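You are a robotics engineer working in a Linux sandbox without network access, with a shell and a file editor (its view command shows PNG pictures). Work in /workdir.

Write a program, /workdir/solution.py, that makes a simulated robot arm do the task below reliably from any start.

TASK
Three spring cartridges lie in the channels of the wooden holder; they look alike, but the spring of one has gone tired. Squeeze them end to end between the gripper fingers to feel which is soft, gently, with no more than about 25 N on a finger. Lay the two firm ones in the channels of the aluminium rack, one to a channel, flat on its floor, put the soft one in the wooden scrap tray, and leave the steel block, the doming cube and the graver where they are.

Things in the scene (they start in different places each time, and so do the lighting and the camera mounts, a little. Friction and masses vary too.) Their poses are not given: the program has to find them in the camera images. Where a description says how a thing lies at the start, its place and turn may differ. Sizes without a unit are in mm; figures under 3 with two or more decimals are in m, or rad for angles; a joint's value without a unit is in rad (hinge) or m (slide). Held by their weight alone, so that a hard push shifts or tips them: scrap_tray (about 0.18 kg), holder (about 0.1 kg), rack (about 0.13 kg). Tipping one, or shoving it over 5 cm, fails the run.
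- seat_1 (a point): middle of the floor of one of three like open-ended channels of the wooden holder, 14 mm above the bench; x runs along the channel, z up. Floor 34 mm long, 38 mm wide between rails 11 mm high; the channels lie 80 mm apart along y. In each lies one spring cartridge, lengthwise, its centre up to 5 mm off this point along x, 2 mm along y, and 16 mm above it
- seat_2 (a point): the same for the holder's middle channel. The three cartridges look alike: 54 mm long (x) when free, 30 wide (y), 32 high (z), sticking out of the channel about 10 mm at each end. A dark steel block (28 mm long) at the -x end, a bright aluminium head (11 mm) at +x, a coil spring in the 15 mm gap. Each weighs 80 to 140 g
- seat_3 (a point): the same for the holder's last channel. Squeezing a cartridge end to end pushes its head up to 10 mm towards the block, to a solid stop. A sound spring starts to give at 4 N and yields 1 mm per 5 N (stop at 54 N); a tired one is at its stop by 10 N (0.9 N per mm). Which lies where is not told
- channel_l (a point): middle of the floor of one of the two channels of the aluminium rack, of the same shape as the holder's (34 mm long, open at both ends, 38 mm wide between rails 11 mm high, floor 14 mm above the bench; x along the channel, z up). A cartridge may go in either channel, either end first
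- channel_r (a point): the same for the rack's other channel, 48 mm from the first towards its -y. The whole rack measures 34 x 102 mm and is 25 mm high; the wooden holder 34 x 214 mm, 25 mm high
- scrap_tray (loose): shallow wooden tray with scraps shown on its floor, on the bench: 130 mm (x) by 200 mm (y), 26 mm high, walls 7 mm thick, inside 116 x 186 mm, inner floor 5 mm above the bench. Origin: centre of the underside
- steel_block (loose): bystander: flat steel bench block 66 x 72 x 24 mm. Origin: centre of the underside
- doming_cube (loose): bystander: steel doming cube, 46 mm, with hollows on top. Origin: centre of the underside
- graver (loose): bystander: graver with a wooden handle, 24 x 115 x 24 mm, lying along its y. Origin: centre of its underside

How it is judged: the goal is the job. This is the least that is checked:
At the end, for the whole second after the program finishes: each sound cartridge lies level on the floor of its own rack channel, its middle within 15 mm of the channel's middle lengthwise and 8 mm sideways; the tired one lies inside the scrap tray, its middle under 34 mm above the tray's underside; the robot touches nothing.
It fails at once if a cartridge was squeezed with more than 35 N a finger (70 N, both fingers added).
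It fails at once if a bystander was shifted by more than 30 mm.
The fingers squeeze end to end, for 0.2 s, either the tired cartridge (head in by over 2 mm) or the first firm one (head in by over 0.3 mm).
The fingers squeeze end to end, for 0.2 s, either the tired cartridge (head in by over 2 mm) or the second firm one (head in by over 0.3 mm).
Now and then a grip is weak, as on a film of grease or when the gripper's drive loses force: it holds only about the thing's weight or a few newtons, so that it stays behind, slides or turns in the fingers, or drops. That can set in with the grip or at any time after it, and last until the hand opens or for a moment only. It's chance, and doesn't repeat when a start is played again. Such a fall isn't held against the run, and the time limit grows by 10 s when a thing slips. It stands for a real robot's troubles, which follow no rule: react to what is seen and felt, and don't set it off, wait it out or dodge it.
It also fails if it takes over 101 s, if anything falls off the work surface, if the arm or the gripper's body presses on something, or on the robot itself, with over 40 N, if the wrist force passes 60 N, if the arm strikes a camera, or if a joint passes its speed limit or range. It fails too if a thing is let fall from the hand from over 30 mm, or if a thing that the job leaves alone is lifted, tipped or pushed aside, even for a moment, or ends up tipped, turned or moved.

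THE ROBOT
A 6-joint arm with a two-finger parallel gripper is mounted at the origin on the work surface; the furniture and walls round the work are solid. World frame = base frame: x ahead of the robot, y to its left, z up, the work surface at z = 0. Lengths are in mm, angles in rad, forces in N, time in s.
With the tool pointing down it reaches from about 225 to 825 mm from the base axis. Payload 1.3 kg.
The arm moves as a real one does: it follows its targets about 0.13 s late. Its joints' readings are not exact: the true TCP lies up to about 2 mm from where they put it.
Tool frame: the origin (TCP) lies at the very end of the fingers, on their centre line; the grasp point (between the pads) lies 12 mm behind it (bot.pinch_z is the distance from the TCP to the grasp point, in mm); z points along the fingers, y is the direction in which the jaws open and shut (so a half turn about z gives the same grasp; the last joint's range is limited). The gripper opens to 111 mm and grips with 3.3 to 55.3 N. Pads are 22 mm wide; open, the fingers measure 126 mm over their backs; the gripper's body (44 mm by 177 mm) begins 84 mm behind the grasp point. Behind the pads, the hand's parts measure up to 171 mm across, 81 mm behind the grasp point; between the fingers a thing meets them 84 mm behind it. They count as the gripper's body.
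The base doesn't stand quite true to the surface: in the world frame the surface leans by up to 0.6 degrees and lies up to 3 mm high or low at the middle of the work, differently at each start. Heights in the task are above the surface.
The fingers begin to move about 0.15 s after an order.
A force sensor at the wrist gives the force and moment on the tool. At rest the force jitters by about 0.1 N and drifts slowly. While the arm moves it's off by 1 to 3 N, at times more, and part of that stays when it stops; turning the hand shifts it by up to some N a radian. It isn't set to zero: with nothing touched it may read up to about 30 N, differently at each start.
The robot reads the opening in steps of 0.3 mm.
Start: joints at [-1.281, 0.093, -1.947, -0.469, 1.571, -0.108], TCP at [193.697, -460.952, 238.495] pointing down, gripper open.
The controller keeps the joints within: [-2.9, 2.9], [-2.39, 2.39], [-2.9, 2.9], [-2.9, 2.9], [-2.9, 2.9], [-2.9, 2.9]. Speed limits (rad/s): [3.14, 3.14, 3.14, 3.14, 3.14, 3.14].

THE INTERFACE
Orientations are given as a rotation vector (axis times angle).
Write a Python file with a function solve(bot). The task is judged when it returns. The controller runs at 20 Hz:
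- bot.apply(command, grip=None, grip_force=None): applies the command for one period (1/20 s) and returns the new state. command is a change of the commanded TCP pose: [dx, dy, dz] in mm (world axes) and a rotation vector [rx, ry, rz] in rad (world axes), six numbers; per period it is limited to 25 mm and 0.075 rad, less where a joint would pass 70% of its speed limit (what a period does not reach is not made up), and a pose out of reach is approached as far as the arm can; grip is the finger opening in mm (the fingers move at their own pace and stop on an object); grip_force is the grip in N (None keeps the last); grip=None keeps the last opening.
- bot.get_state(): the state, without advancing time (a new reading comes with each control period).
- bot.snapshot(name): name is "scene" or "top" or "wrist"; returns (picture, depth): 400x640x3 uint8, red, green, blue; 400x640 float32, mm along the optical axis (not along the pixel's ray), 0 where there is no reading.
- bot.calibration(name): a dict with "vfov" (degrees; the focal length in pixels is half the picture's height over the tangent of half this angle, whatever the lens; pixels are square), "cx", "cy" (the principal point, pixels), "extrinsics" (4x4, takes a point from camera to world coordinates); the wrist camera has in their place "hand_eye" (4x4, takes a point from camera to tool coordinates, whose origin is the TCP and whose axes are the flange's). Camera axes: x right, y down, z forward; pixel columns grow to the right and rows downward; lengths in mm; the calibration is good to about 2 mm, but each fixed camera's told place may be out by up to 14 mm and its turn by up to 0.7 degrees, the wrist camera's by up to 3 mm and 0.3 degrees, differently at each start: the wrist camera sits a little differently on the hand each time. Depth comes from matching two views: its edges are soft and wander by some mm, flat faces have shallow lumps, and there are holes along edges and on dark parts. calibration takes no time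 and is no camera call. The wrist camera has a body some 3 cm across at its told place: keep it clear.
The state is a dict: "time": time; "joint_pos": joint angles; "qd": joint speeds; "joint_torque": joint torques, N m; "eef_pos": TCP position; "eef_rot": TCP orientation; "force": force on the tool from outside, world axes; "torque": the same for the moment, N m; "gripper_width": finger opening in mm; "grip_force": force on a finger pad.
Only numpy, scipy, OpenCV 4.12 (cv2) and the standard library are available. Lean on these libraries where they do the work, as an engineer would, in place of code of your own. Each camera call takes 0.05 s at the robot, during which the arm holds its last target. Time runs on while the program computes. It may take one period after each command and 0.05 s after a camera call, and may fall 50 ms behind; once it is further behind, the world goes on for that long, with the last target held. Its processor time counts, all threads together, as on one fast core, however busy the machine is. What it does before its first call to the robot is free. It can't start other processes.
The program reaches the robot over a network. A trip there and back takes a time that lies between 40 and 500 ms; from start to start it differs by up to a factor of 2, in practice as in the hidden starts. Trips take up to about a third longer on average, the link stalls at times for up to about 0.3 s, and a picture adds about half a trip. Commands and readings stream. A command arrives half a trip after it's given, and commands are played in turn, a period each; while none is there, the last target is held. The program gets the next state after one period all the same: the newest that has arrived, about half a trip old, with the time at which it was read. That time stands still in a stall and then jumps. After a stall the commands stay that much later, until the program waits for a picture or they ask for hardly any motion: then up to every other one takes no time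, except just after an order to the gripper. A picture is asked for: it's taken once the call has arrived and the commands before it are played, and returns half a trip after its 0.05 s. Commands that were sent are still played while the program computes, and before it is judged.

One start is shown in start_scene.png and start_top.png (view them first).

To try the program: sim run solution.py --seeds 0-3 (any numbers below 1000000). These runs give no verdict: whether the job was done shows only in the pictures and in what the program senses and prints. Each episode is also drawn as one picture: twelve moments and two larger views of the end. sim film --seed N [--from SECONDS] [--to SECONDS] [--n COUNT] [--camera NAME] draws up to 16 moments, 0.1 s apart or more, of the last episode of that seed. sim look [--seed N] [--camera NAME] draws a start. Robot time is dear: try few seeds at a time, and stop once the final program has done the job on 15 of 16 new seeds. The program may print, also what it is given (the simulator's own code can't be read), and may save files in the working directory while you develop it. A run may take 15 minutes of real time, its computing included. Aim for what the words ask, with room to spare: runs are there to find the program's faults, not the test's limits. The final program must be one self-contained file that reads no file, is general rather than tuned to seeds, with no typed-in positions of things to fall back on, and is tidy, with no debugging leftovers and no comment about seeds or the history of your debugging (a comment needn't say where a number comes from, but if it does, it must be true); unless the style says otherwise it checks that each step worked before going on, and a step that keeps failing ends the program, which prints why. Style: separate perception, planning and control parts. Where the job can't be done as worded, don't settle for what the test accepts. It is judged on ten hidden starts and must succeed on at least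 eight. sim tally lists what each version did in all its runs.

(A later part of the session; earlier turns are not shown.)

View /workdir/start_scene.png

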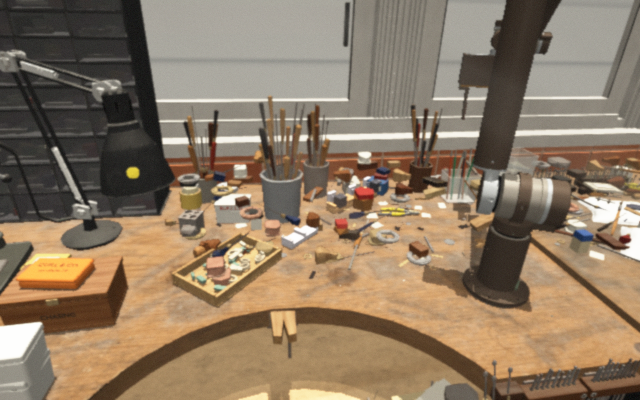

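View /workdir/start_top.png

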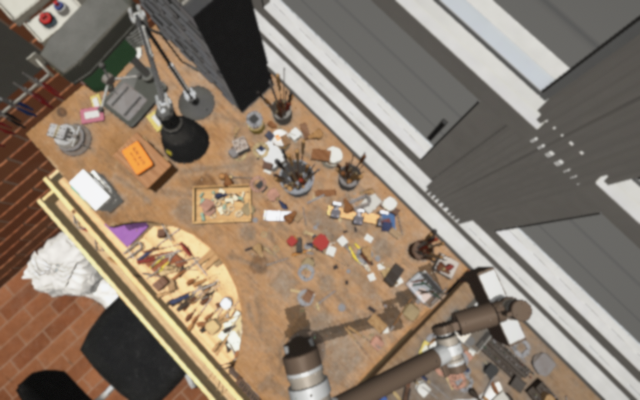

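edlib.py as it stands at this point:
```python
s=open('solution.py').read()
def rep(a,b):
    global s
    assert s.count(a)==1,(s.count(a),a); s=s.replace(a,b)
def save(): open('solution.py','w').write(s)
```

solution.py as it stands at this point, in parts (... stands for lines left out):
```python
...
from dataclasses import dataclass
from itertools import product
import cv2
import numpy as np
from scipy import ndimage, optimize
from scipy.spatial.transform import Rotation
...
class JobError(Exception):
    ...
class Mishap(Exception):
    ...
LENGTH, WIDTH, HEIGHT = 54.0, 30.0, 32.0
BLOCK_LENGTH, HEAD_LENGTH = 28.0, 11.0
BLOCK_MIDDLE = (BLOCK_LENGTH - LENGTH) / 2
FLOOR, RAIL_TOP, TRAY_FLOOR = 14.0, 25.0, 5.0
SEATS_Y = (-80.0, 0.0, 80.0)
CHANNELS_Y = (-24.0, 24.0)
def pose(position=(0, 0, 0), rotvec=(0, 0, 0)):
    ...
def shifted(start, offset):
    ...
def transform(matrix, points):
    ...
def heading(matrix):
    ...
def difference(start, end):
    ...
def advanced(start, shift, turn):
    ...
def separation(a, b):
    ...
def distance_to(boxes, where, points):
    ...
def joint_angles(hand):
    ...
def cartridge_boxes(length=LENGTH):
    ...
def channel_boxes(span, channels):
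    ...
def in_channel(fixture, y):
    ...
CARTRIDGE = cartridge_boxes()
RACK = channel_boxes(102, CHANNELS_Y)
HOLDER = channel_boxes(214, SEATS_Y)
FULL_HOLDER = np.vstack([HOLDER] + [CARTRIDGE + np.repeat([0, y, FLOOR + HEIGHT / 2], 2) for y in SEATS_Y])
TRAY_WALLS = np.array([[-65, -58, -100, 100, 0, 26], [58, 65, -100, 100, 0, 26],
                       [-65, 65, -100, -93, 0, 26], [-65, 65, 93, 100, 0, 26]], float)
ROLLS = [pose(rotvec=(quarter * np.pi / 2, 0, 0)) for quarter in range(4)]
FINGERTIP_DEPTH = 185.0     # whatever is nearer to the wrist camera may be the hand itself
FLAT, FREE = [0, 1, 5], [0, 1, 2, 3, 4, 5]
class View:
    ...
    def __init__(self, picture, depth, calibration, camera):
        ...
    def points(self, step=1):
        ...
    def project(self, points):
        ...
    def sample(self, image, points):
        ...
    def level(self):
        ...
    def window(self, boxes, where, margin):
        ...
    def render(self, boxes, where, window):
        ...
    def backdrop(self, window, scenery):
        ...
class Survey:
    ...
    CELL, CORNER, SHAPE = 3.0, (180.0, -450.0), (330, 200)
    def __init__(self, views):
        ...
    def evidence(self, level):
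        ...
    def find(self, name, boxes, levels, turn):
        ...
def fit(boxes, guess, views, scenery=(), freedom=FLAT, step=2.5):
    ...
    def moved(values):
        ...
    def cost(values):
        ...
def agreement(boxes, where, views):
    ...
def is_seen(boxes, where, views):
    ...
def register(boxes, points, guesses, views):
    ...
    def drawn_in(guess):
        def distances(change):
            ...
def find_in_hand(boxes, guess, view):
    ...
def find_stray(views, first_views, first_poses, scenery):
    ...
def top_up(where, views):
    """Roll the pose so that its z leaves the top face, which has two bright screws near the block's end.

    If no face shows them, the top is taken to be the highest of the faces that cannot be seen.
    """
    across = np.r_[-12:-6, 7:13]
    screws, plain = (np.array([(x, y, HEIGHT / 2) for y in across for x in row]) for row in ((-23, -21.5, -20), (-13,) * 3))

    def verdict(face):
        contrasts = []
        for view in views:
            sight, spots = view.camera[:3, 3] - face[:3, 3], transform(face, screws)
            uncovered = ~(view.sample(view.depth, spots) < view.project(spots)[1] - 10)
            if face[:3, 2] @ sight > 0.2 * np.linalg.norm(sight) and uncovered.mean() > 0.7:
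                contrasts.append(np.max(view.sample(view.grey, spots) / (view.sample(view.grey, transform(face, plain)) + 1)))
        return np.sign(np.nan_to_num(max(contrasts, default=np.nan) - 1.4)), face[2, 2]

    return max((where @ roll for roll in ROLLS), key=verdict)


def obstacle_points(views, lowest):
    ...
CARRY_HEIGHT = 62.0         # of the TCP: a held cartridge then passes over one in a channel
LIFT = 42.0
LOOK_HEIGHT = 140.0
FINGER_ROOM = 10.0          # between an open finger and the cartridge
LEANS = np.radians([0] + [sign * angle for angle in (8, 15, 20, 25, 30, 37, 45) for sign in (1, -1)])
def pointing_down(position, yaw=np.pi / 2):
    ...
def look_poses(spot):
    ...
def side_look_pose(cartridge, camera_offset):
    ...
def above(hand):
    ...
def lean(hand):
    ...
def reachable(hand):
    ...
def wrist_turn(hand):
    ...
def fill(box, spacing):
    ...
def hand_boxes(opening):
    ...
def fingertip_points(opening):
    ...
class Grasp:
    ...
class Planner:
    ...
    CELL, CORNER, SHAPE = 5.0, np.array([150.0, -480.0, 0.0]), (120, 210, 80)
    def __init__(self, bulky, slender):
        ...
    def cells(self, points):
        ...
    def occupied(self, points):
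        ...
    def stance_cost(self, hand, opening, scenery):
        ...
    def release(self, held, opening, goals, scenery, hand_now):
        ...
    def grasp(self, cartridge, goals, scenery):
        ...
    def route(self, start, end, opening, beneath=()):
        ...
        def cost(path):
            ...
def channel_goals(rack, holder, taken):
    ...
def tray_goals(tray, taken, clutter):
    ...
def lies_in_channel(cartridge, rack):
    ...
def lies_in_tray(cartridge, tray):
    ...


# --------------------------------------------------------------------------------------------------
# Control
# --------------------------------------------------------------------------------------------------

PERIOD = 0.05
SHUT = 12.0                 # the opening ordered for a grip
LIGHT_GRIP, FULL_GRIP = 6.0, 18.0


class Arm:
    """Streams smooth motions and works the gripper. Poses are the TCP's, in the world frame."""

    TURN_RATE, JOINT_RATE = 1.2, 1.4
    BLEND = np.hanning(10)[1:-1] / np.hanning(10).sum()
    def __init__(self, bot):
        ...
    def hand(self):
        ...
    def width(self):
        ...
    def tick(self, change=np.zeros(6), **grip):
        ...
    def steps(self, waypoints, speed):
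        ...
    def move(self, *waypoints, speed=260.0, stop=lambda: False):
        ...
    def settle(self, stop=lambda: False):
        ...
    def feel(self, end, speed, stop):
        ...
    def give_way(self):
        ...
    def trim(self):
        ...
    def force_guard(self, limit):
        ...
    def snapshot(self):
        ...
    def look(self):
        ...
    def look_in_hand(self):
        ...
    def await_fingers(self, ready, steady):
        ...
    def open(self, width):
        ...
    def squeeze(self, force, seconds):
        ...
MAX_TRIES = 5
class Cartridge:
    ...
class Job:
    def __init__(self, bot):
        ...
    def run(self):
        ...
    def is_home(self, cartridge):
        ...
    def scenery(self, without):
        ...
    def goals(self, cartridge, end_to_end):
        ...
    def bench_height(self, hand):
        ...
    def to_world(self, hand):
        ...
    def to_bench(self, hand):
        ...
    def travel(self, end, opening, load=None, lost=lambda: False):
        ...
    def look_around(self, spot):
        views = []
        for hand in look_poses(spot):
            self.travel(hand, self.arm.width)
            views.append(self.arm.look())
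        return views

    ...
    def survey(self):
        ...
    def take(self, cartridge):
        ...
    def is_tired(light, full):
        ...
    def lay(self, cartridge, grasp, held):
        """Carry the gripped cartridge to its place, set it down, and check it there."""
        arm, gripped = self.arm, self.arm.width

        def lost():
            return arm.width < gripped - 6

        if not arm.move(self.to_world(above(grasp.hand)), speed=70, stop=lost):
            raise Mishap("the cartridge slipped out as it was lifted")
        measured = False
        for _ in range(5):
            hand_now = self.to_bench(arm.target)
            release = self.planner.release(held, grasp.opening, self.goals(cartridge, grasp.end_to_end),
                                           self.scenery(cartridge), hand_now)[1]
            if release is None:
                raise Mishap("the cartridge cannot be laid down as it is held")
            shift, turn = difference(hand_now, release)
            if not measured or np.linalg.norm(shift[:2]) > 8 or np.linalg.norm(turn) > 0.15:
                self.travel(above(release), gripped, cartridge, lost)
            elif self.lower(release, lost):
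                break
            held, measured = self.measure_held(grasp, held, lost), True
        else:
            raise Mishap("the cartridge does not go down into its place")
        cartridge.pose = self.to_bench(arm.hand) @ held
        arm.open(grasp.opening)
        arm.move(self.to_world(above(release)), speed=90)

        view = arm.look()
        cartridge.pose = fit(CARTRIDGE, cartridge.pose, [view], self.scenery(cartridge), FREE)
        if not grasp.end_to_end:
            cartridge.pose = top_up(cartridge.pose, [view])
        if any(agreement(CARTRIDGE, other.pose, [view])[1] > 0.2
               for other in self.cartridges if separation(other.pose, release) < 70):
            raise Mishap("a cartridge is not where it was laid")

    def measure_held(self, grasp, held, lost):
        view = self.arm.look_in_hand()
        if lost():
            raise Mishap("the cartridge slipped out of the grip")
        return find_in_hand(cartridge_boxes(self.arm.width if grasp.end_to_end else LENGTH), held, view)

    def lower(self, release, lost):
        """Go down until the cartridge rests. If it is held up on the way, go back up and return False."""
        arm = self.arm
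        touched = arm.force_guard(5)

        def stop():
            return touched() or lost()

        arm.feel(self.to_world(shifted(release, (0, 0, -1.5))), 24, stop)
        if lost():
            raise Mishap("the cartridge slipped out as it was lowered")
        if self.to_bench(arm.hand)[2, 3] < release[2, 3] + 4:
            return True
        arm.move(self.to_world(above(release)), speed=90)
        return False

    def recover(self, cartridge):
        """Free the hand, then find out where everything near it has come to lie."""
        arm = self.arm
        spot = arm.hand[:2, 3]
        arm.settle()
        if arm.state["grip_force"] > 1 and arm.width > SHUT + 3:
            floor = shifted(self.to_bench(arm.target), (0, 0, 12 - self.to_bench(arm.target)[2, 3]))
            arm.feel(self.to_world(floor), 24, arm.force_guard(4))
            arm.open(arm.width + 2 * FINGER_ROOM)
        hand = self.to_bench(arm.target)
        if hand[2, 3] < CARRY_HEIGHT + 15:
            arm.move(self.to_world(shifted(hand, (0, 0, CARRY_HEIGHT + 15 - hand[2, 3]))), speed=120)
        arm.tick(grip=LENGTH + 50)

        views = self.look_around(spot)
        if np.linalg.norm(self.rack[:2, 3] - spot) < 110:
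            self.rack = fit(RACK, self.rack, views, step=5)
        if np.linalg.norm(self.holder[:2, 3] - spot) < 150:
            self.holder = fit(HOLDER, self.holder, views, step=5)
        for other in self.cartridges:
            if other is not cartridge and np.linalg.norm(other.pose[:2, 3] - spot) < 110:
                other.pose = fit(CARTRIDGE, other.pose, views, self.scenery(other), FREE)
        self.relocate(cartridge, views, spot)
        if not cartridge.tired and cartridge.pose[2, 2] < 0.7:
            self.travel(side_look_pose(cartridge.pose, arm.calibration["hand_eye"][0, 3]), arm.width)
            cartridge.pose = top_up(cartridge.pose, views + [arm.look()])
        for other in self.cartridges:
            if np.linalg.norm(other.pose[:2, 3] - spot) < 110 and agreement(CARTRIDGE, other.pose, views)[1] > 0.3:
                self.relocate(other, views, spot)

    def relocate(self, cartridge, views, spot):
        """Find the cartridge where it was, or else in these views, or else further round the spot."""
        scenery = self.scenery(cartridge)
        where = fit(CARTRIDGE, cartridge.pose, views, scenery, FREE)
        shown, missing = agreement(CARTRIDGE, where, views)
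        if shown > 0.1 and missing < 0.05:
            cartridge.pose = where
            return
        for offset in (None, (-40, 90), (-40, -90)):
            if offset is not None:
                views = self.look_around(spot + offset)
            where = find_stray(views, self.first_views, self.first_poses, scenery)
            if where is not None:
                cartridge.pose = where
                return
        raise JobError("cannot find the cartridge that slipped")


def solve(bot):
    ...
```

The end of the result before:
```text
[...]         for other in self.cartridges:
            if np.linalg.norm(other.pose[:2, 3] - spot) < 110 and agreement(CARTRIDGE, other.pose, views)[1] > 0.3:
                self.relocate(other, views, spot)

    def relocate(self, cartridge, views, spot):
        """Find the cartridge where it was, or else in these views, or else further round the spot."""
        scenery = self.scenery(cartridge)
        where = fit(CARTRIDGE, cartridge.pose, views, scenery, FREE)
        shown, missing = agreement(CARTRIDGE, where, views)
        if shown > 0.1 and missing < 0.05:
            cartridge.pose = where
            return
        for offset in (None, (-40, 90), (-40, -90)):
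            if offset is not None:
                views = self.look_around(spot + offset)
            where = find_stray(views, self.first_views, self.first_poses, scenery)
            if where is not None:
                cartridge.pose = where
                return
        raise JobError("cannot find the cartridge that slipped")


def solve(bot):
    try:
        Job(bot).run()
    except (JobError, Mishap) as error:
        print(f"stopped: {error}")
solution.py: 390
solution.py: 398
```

```bash
cd /workdir; cat > ed8.py <<'E'
from edlib import *
import edlib
rep('''    screws, plain = (np.array([(x, y, HEIGHT / 2) for y in across for x in row]) for row in ((-23, -21.5, -20), (-13,) * 3))
''','''    screws = np.array([(x, y, HEIGHT / 2) for x in (-23, -21.5, -20) for y in across])
    plain = screws * (0, 1, 1) + (BLOCK_MIDDLE, 0, 0)
''')
rep('''                contrasts.append(np.max(view.sample(view.grey, spots) / (view.sample(view.grey, transform(face, plain)) + 1)))
''','''                beside = view.sample(view.grey, transform(face, plain))
                contrasts.append(np.max(view.sample(view.grey, spots) / (beside + 1)))
''')
rep('''        arm.tick(grip=LENGTH + 50)
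''','')
rep('''            self.travel(hand, self.arm.width)
''','''            self.travel(hand, self.arm.width)
            self.arm.open(WIDE)
''')
rep('''SHUT = 12.0                 # the opening ordered for a grip
''','''SHUT = 12.0                 # the opening ordered for a grip
WIDE = 110.0                # the opening that leaves the camera a clear view
''')
a=edlib.s.index("        measured = False\n");b=edlib.s.index("        cartridge.pose = self.to_bench(arm.hand) @ held")
rep(edlib.s[a:b],'''        for _ in range(2):
            release, held = self.line_up(cartridge, grasp, held, lost)
            if self.lower(release, lost):
                break
        else:
            self.planner.blocked.append(release)
            raise Mishap("the cartridge does not go down into its place")
''')
a=edlib.s.index("    def measure_held");b=edlib.s.index("    def lower(")
rep(edlib.s[a:b],'''    def line_up(self, cartridge, grasp, held, lost):
        """Bring the load over its place, correcting for how the camera sees it lie in the hand."""
        arm = self.arm
        for looks in range(4):
            hand = self.to_bench(arm.target)
            release = self.planner.release(held, grasp.opening, self.goals(cartridge, grasp.end_to_end),
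                                           self.scenery(cartridge), hand)[1]
            if release is None:
                break
            shift, turn = difference(hand, release)
            if looks and np.linalg.norm(shift[:2]) < 8 and np.linalg.norm(turn) < 0.15:
                return release, held
            self.travel(above(release), arm.width, cartridge, lost)
            view = arm.look_in_hand()
            if lost():
                raise Mishap("the cartridge slipped out of the grip")
            held = find_in_hand(cartridge_boxes(arm.width if grasp.end_to_end else LENGTH), held, view)
        raise Mishap("the cartridge cannot be lined up as it is held")

''')
rep('''        arm.feel(self.to_world(shifted(release, (0, 0, -1.5))), 24, stop)
''','''        if arm.move(self.to_world(shifted(release, (0, 0, LIFT - 12))), speed=50, stop=stop):
            arm.feel(self.to_world(shifted(release, (0, 0, -1.5))), 24, stop)
''')
rep('''        if shown > 0.1 and missing < 0.05:
            cartridge.pose = where
            return
        for offset in (None, (-40, 90), (-40, -90)):
            if offset is not None:
                views = self.look_around(spot + offset)
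            where = find_stray(views, self.first_views, self.first_poses, scenery)
            if where is not None:
                cartridge.pose = where
                return
        raise''','''        if shown > 0.1 and missing < 0.05:
            cartridge.pose = where
            return
        maybe_hidden = missing < 0.05 and np.linalg.norm(where[:2, 3] - spot) < 40
        for offset in (None, (-40, 90), (-40, -90)):
            if offset is not None:
                views = self.look_around(spot + offset)
            where = find_stray(views, self.first_views, self.first_poses, scenery)
            if where is not None:
                cartridge.pose = where
                return
            if maybe_hidden:
                return
        raise''')
save()
E
python3 ed8.py; sed -i "s/^_wrap(Job,'measure_held'.*/_wrap(Job,'line_up',lambda s,r,*a:print(_t(s),'held',_sh(r[1]),s.arm.width))/" dev.py; awk 'length>120{print FILENAME": "FNR}' solution.py
(cat solution.py dev.py; echo "PLAN={0:('rack',(-70,0,40),(-55,0,0)),1:('holder',(0,5,50),(0,0,8))}"; cat inj.py) > run.py; sim run run.py --seeds 9
```

```text
seed 9: ran (90.49 s, 3.9 s of it while the program computed)
  peaks (forces smoothed over 0.04 s; joint_speed as a share of its limit): {'wrist_N': 6.22, 'joint_speed': 0.42}
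  printed:
    tag 78215
      [15.5] holder [ 439.3 -116. ] -10 rack [479.6 176. ] tray [508.5 338.5]
       grasp [449.4 -35.   21. ] [180.    0.   80.4] 74.0 True
    tired: 48.2 mm at 6 N, 43.5 mm at 18 N
       STAGED [410.3 166.4  40. ] [-55.    0.    7.8]
    26.3 s: staged loss
      [30.4] found [401.9 177.   14.1] [-87.4   0.7  16.2] [94.2  1.5]
       grasp [402.4 175.2  11.7] [-179.1   37.   106.7] 74.0 True
    tired: 48.2 mm at 6 N, 43.5 mm at 18 N
      [40.8] held [-0.2  1.5 -2.3] [128.6  -0.6  90.6] 43.507000000000005
      [45.4] laid [ 2.2 50.3 21. ] [-1.9  1.4  0.6] True
       grasp [ 438.  -115.1   21. ] [180.    0.   80.9] 74.0 True
    firm: 53.5 mm at 6 N, 51.0 mm at 18 N
       STAGED [ 440.2 -111.1   50. ] [ 0.   0.  -2.2]
    56.9 s: staged loss
      [60.6] found [ 441.1 -114.9   34.7] [ 18.6  -1.4 -14.8] [85.2  2.4]
       grasp [ 441.6 -113.7   25.8] [178.5  -8.   75.4] 74.0 True
    firm: 54.1 mm at 6 N, 51.6 mm at 18 N
      [69.8] held [-1.4  1.4 -8.9] [-163.8   -2.4   90. ] 51.645
      [74.4] laid [ 2.7  0.2 -0.1] [ 0.1  1.3 -0.6] True
       grasp [ 423.6 -193.3   20.9] [-179.6   -0.    81.3] 74.0 True
    firm: 53.5 mm at 6 N, 51.0 mm at 18 N
      [84.6] held [-0.7  2.1 -8.6] [177.2   0.1  89.8] 51.019
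      [89.0] laid [ 2.3 -0.  -0. ] [ 0.7  0.6 -0.3] True
    done: the firm cartridges lie in the rack, the tired one in the tray
    end 89.0667 max grip 18.4
seed 9 drawn, picture: /workdir/pics/film_31_9.png
1 run
```

```bash
cd /workdir; cat > ed9.py <<'E'
from edlib import *
rep('''        if not cartridge.tired and cartridge.pose[2, 2] < 0.7:
''','''        if cartridge.tired:     # scrap may lie with any face up
            cartridge.pose = max((cartridge.pose @ roll for roll in ROLLS), key=lambda where: where[2, 2])
        elif cartridge.pose[2, 2] < 0.7:
''')
save()
E
python3 ed9.py; sim run solution.py --seeds 100-107
```

```text
seed 100: ran (65.3 s, 2.22 s of it while the program computed)
  peaks (forces smoothed over 0.04 s; joint_speed as a share of its limit): {'wrist_N': 9.94, 'joint_speed': 0.37}
  printed:
    firm: 53.5 mm at 6 N, 51.0 mm at 18 N
    tired: 48.2 mm at 6 N, 43.5 mm at 18 N
    firm: 53.5 mm at 6 N, 51.0 mm at 18 N
    done: the firm cartridges lie in the rack, the tired one in the tray
seed 101: ran (62.48 s, 2.01 s of it while the program computed)
  peaks (forces smoothed over 0.04 s; joint_speed as a share of its limit): {'wrist_N': 7.84, 'joint_speed': 0.37}
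  printed:
    tired: 48.2 mm at 6 N, 43.5 mm at 18 N
    firm: 53.5 mm at 6 N, 51.0 mm at 18 N
    firm: 53.8 mm at 6 N, 51.0 mm at 18 N
    done: the firm cartridges lie in the rack, the tired one in the tray
seed 102: ran (61.78 s, 2.12 s of it while the program computed)
  peaks (forces smoothed over 0.04 s; joint_speed as a share of its limit): {'wrist_N': 7.67, 'joint_speed': 0.35}
  printed:
    firm: 54.1 mm at 6 N, 51.3 mm at 18 N
    firm: 53.8 mm at 6 N, 51.0 mm at 18 N
    tired: 48.2 mm at 6 N, 43.5 mm at 18 N
    done: the firm cartridges lie in the rack, the tired one in the tray
seed 103: ran (61.9 s, 2.3 s of it while the program computed)
  peaks (forces smoothed over 0.04 s; joint_speed as a share of its limit): {'wrist_N': 6.09, 'joint_speed': 0.37}
  printed:
    firm: 53.8 mm at 6 N, 51.0 mm at 18 N
    firm: 53.5 mm at 6 N, 51.0 mm at 18 N
    tired: 48.2 mm at 6 N, 43.5 mm at 18 N
    done: the firm cartridges lie in the rack, the tired one in the tray
seed 104: ran (63.02 s, 2.08 s of it while the program computed)
  peaks (forces smoothed over 0.04 s; joint_speed as a share of its limit): {'wrist_N': 4.67, 'joint_speed': 0.37}
  printed:
    firm: 53.5 mm at 6 N, 51.0 mm at 18 N
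    tired: 48.2 mm at 6 N, 43.5 mm at 18 N
    firm: 53.5 mm at 6 N, 50.7 mm at 18 N
    done: the firm cartridges lie in the rack, the tired one in the tray
seed 105: ran (62.21 s, 1.69 s of it while the program computed)
  peaks (forces smoothed over 0.04 s; joint_speed as a share of its limit): {'wrist_N': 8.13, 'joint_speed': 0.37}
  printed:
    tired: 48.2 mm at 6 N, 43.8 mm at 18 N
    firm: 53.5 mm at 6 N, 51.0 mm at 18 N
    firm: 53.5 mm at 6 N, 51.0 mm at 18 N
    done: the firm cartridges lie in the rack, the tired one in the tray
seed 106: ran (61.83 s, 2.13 s of it while the program computed)
  peaks (forces smoothed over 0.04 s; joint_speed as a share of its limit): {'wrist_N': 6.3, 'joint_speed': 0.36}
  printed:
    tired: 47.9 mm at 6 N, 43.5 mm at 18 N
    firm: 53.5 mm at 6 N, 51.0 mm at 18 N
    firm: 53.5 mm at 6 N, 51.0 mm at 18 N
    done: the firm cartridges lie in the rack, the tired one in the tray
seed 107: ran (63.12 s, 2.02 s of it while the program computed)
  peaks (forces smoothed over 0.04 s; joint_speed as a share of its limit): {'wrist_N': 6.38, 'joint_speed': 0.37}
  printed:
    tired: 47.9 mm at 6 N, 43.5 mm at 18 N
    firm: 53.5 mm at 6 N, 51.0 mm at 18 N
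    firm: 53.8 mm at 6 N, 51.3 mm at 18 N
    done: the firm cartridges lie in the rack, the tired one in the tray
seed 100 drawn, picture: /workdir/pics/film_39_100.png
seed 101 drawn, picture: /workdir/pics/film_39_101.png
seed 102 drawn, picture: /workdir/pics/film_39_102.png
seed 103 drawn, picture: /workdir/pics/film_39_103.png
seed 104 drawn, picture: /workdir/pics/film_39_104.png
seed 105 drawn, picture: /workdir/pics/film_39_105.png
seed 106 drawn, picture: /workdir/pics/film_39_106.png
seed 107 drawn, picture: /workdir/pics/film_39_107.png
8 run
```

```bash
cd /workdir; sim run solution.py --seeds 108-115; cat > mont.py <<'E'
import cv2,glob,numpy as np,sys,os
A=[]
for s in range(int(sys.argv[1]),int(sys.argv[2])+1):
    im=cv2.imread(max(glob.glob('pics/film_*_%d.png'%s),key=os.path.getmtime))
    x=np.hstack([cv2.resize(im[675:1050,130:470],(317,350)),cv2.resize(im[820:990,740:1030],(597,350),interpolation=cv2.INTER_CUBIC)]);cv2.putText(x,str(s),(5,340),0,1,(0,255,0),2);A.append(x)
cv2.imwrite(sys.argv[3],np.vstack([np.hstack(A[i:i+2]) for i in range(0,len(A),2)]))
E
python3 mont.py 100 107 pics/a.png; python3 mont.py 108 115 pics/b.png
```

View /workdir/pics/a.png

View /workdir/pics/b.png

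```text
seed 108: ran (60.97 s, 2.13 s of it while the program computed)
  peaks (forces smoothed over 0.04 s; joint_speed as a share of its limit): {'wrist_N': 5.91, 'joint_speed': 0.36}
  printed:
    firm: 53.8 mm at 6 N, 51.0 mm at 18 N
    firm: 53.8 mm at 6 N, 51.0 mm at 18 N
    tired: 48.2 mm at 6 N, 43.5 mm at 18 N
    done: the firm cartridges lie in the rack, the tired one in the tray
seed 109: ran (63.59 s, 2.22 s of it while the program computed)
  peaks (forces smoothed over 0.04 s; joint_speed as a share of its limit): {'wrist_N': 6.68, 'joint_speed': 0.37}
  printed:
    firm: 53.5 mm at 6 N, 51.0 mm at 18 N
    firm: 53.8 mm at 6 N, 51.0 mm at 18 N
    tired: 48.2 mm at 6 N, 43.5 mm at 18 N
    done: the firm cartridges lie in the rack, the tired one in the tray
seed 110: ran (63.18 s, 2.05 s of it while the program computed)
  peaks (forces smoothed over 0.04 s; joint_speed as a share of its limit): {'wrist_N': 5.8, 'joint_speed': 0.36}
  printed:
    firm: 53.5 mm at 6 N, 51.0 mm at 18 N
    tired: 48.5 mm at 6 N, 43.8 mm at 18 N
    firm: 53.5 mm at 6 N, 51.0 mm at 18 N
    done: the firm cartridges lie in the rack, the tired one in the tray
seed 111: ran (64.55 s, 2.17 s of it while the program computed)
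  peaks (forces smoothed over 0.04 s; joint_speed as a share of its limit): {'wrist_N': 7.31, 'joint_speed': 0.37}
  printed:
    firm: 53.8 mm at 6 N, 51.0 mm at 18 N
    firm: 53.5 mm at 6 N, 51.0 mm at 18 N
    tired: 48.2 mm at 6 N, 43.5 mm at 18 N
    done: the firm cartridges lie in the rack, the tired one in the tray
seed 112: ran (63.33 s, 1.9 s of it while the program computed)
  peaks (forces smoothed over 0.04 s; joint_speed as a share of its limit): {'wrist_N': 5.38, 'joint_speed': 0.36}
  printed:
    tired: 48.2 mm at 6 N, 43.5 mm at 18 N
    firm: 53.5 mm at 6 N, 50.7 mm at 18 N
    firm: 53.8 mm at 6 N, 51.0 mm at 18 N
    done: the firm cartridges lie in the rack, the tired one in the tray
seed 113: ran (67.6 s, 2.17 s of it while the program computed)
  peaks (forces smoothed over 0.04 s; joint_speed as a share of its limit): {'wrist_N': 7.97, 'joint_speed': 0.47}
  printed:
    firm: 53.5 mm at 6 N, 51.0 mm at 18 N
    tired: 48.2 mm at 6 N, 43.5 mm at 18 N
    firm: 53.5 mm at 6 N, 51.0 mm at 18 N
    done: the firm cartridges lie in the rack, the tired one in the tray
seed 114: ran (62.16 s, 1.6 s of it while the program computed)
  peaks (forces smoothed over 0.04 s; joint_speed as a share of its limit): {'wrist_N': 6.61, 'joint_speed': 0.36}
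  printed:
    tired: 48.2 mm at 6 N, 43.5 mm at 18 N
    firm: 53.8 mm at 6 N, 51.0 mm at 18 N
    firm: 53.5 mm at 6 N, 51.0 mm at 18 N
    done: the firm cartridges lie in the rack, the tired one in the tray
seed 115: ran (59.41 s, 1.79 s of it while the program computed)
  peaks (forces smoothed over 0.04 s; joint_speed as a share of its limit): {'wrist_N': 6.13, 'joint_speed': 0.33}
  printed:
    tired: 48.2 mm at 6 N, 43.8 mm at 18 N
    firm: 53.5 mm at 6 N, 51.0 mm at 18 N
    firm: 53.5 mm at 6 N, 51.0 mm at 18 N
    done: the firm cartridges lie in the rack, the tired one in the tray
seed 108 drawn, picture: /workdir/pics/film_47_108.png
seed 109 drawn, picture: /workdir/pics/film_47_109.png
seed 110 drawn, picture: /workdir/pics/film_47_110.png
seed 111 drawn, picture: /workdir/pics/film_47_111.png
seed 112 drawn, picture: /workdir/pics/film_47_112.png
seed 113 drawn, picture: /workdir/pics/film_47_113.png
seed 114 drawn, picture: /workdir/pics/film_47_114.png
seed 115 drawn, picture: /workdir/pics/film_47_115.png
8 run
```

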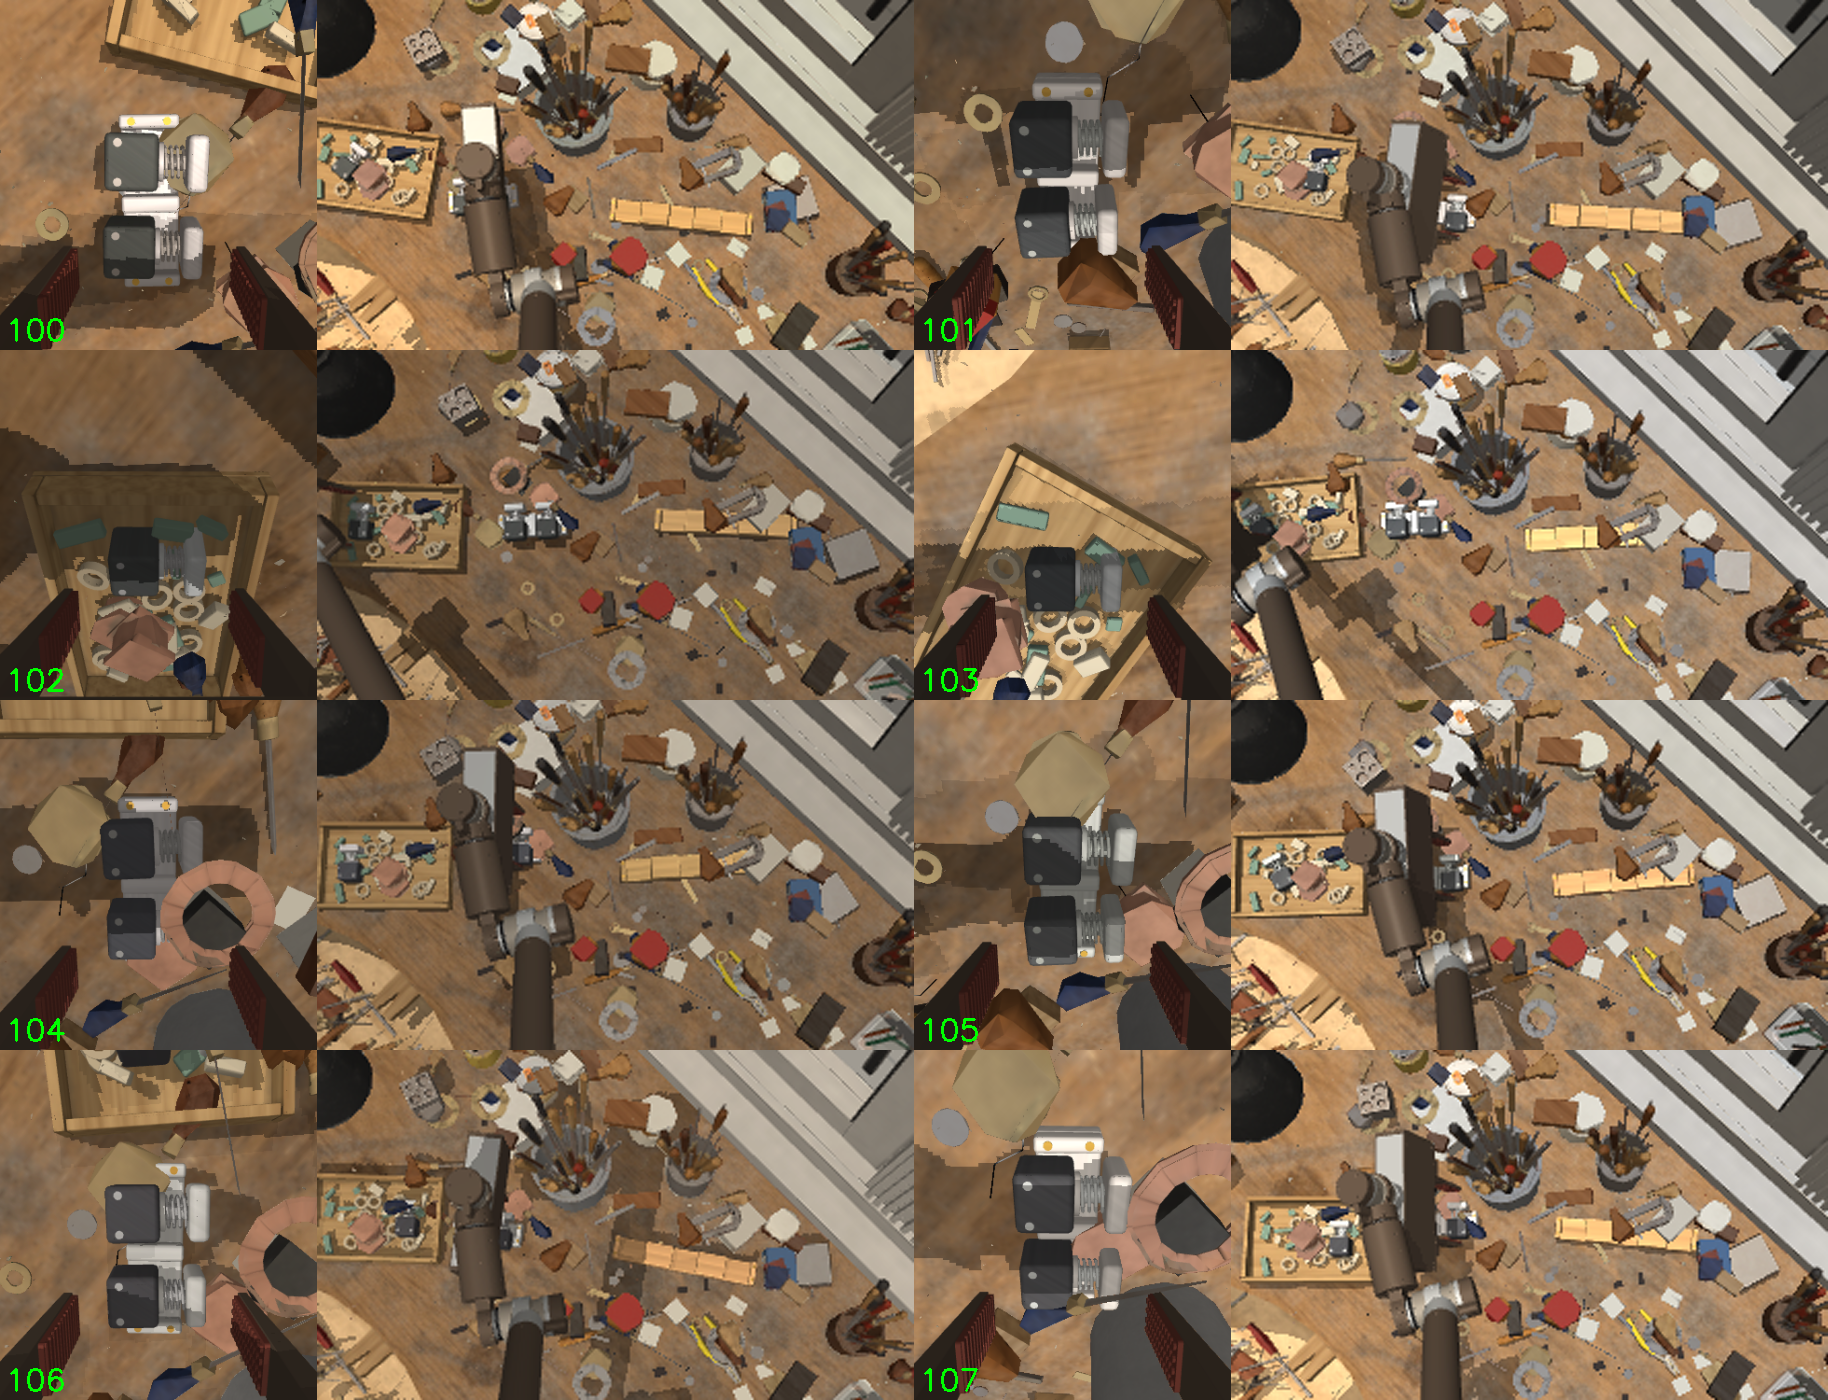

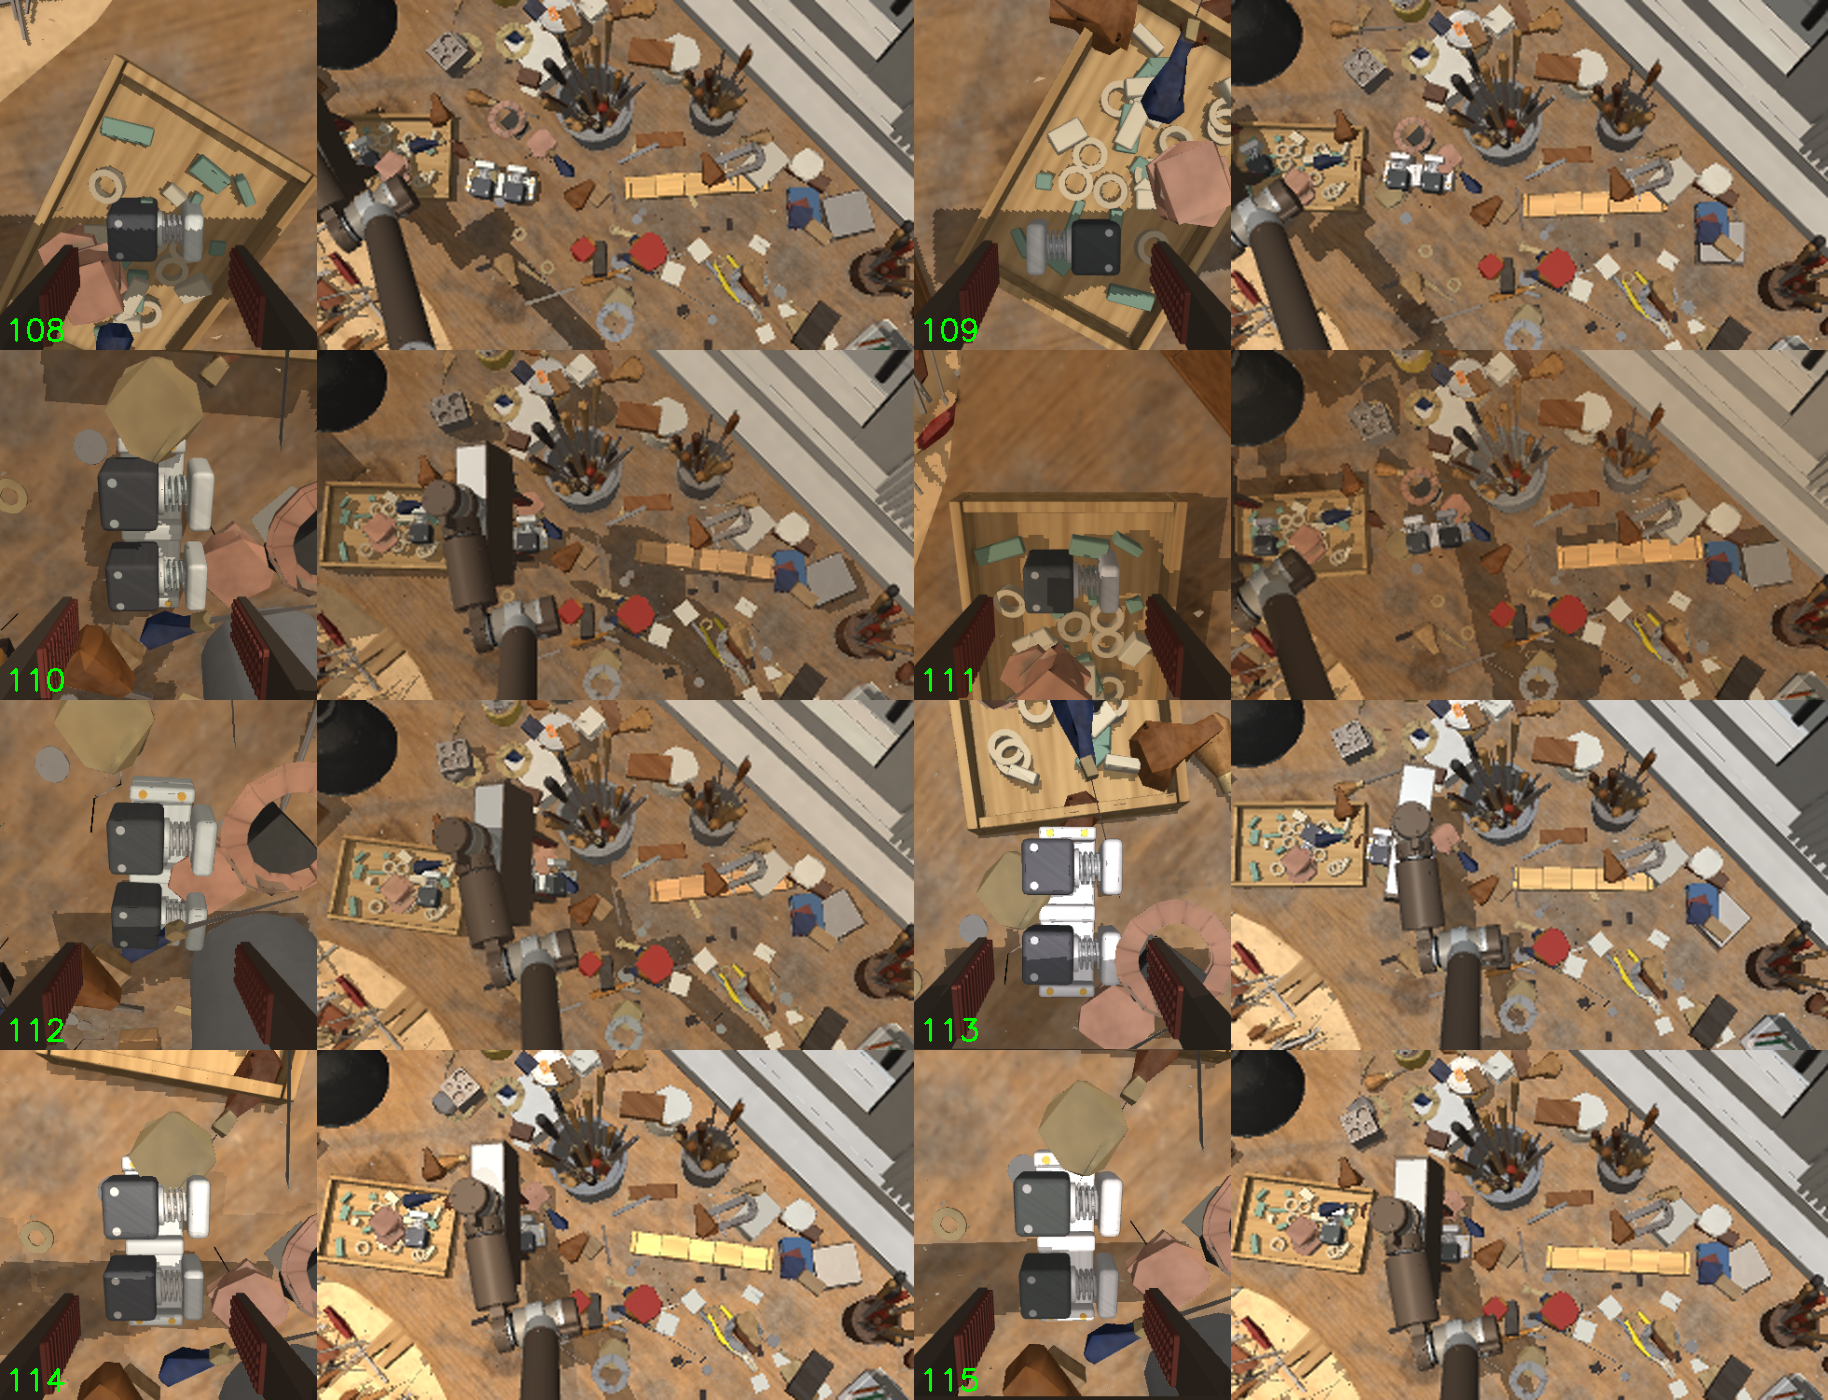

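```bash
cd /workdir; sim tally | tail -40; mkdir -p dev && mv ed*.py t[0-9].py p[12r].py cap*.py inj*.py hm*.py o2.py ortho.py v.py z.py l.py ih.py fi.py fk.py stop1.py dev.py run.py mont.py d dev/; rm -rf __pycache__; ls; grep -n -i -E "seed|pickle|open\(\"|debug" solution.py; wc -l solution.py
```

```text
versions 1-6: 12 runs
version 7, run.py: 4 runs, on seeds 1-4; peak wrist force 24 N, highest fall 0 mm, largest shift of a thing to be left alone 0 mm
version 8, run.py: 6 runs, on seeds 1,5-9; peak wrist force 9 N, highest fall 0 mm, largest shift of a thing to be left alone 0 mm
version 9, run.py: 1 runs, on seeds 3; peak wrist force 12 N, highest fall 13 mm, largest shift of a thing to be left alone 0 mm
version 10, run.py: 1 runs, on seeds 4; peak wrist force 61 N, highest fall 12 mm, largest shift of a thing to be left alone 0 mm
version 11, run.py: 1 runs, on seeds 7; peak wrist force 6 N, highest fall 3 mm, largest shift of a thing to be left alone 0 mm
version 12, run.py: 1 runs, on seeds 4; peak wrist force 8 N, highest fall 13 mm, largest shift of a thing to be left alone 0 mm
version 13, run.py: 1 runs, on seeds 8; peak wrist force 7 N, highest fall 0 mm, largest shift of a thing to be left alone 0 mm
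version 14, run.py: 1 runs, on seeds 4; peak wrist force 4 N, highest fall 12 mm, largest shift of a thing to be left alone 0 mm
version 15, run.py: 1 runs, on seeds 8; peak wrist force 3 N, highest fall 6 mm, largest shift of a thing to be left alone 0 mm
version 16, run.py: 1 runs, on seeds 4; peak wrist force 6 N, highest fall 5 mm, largest shift of a thing to be left alone 0 mm
version 17, run.py: 1 runs, on seeds 9; peak wrist force 6 N, highest fall 13 mm, largest shift of a thing to be left alone 0 mm
version 18, solution.py as it stands: 16 runs, on seeds 100-115; peak wrist force 10 N, highest fall 0 mm, largest shift of a thing to be left alone 0 mm
dev
pics
solution.py
start_scene.png
start_top.png
1066 solution.py
```

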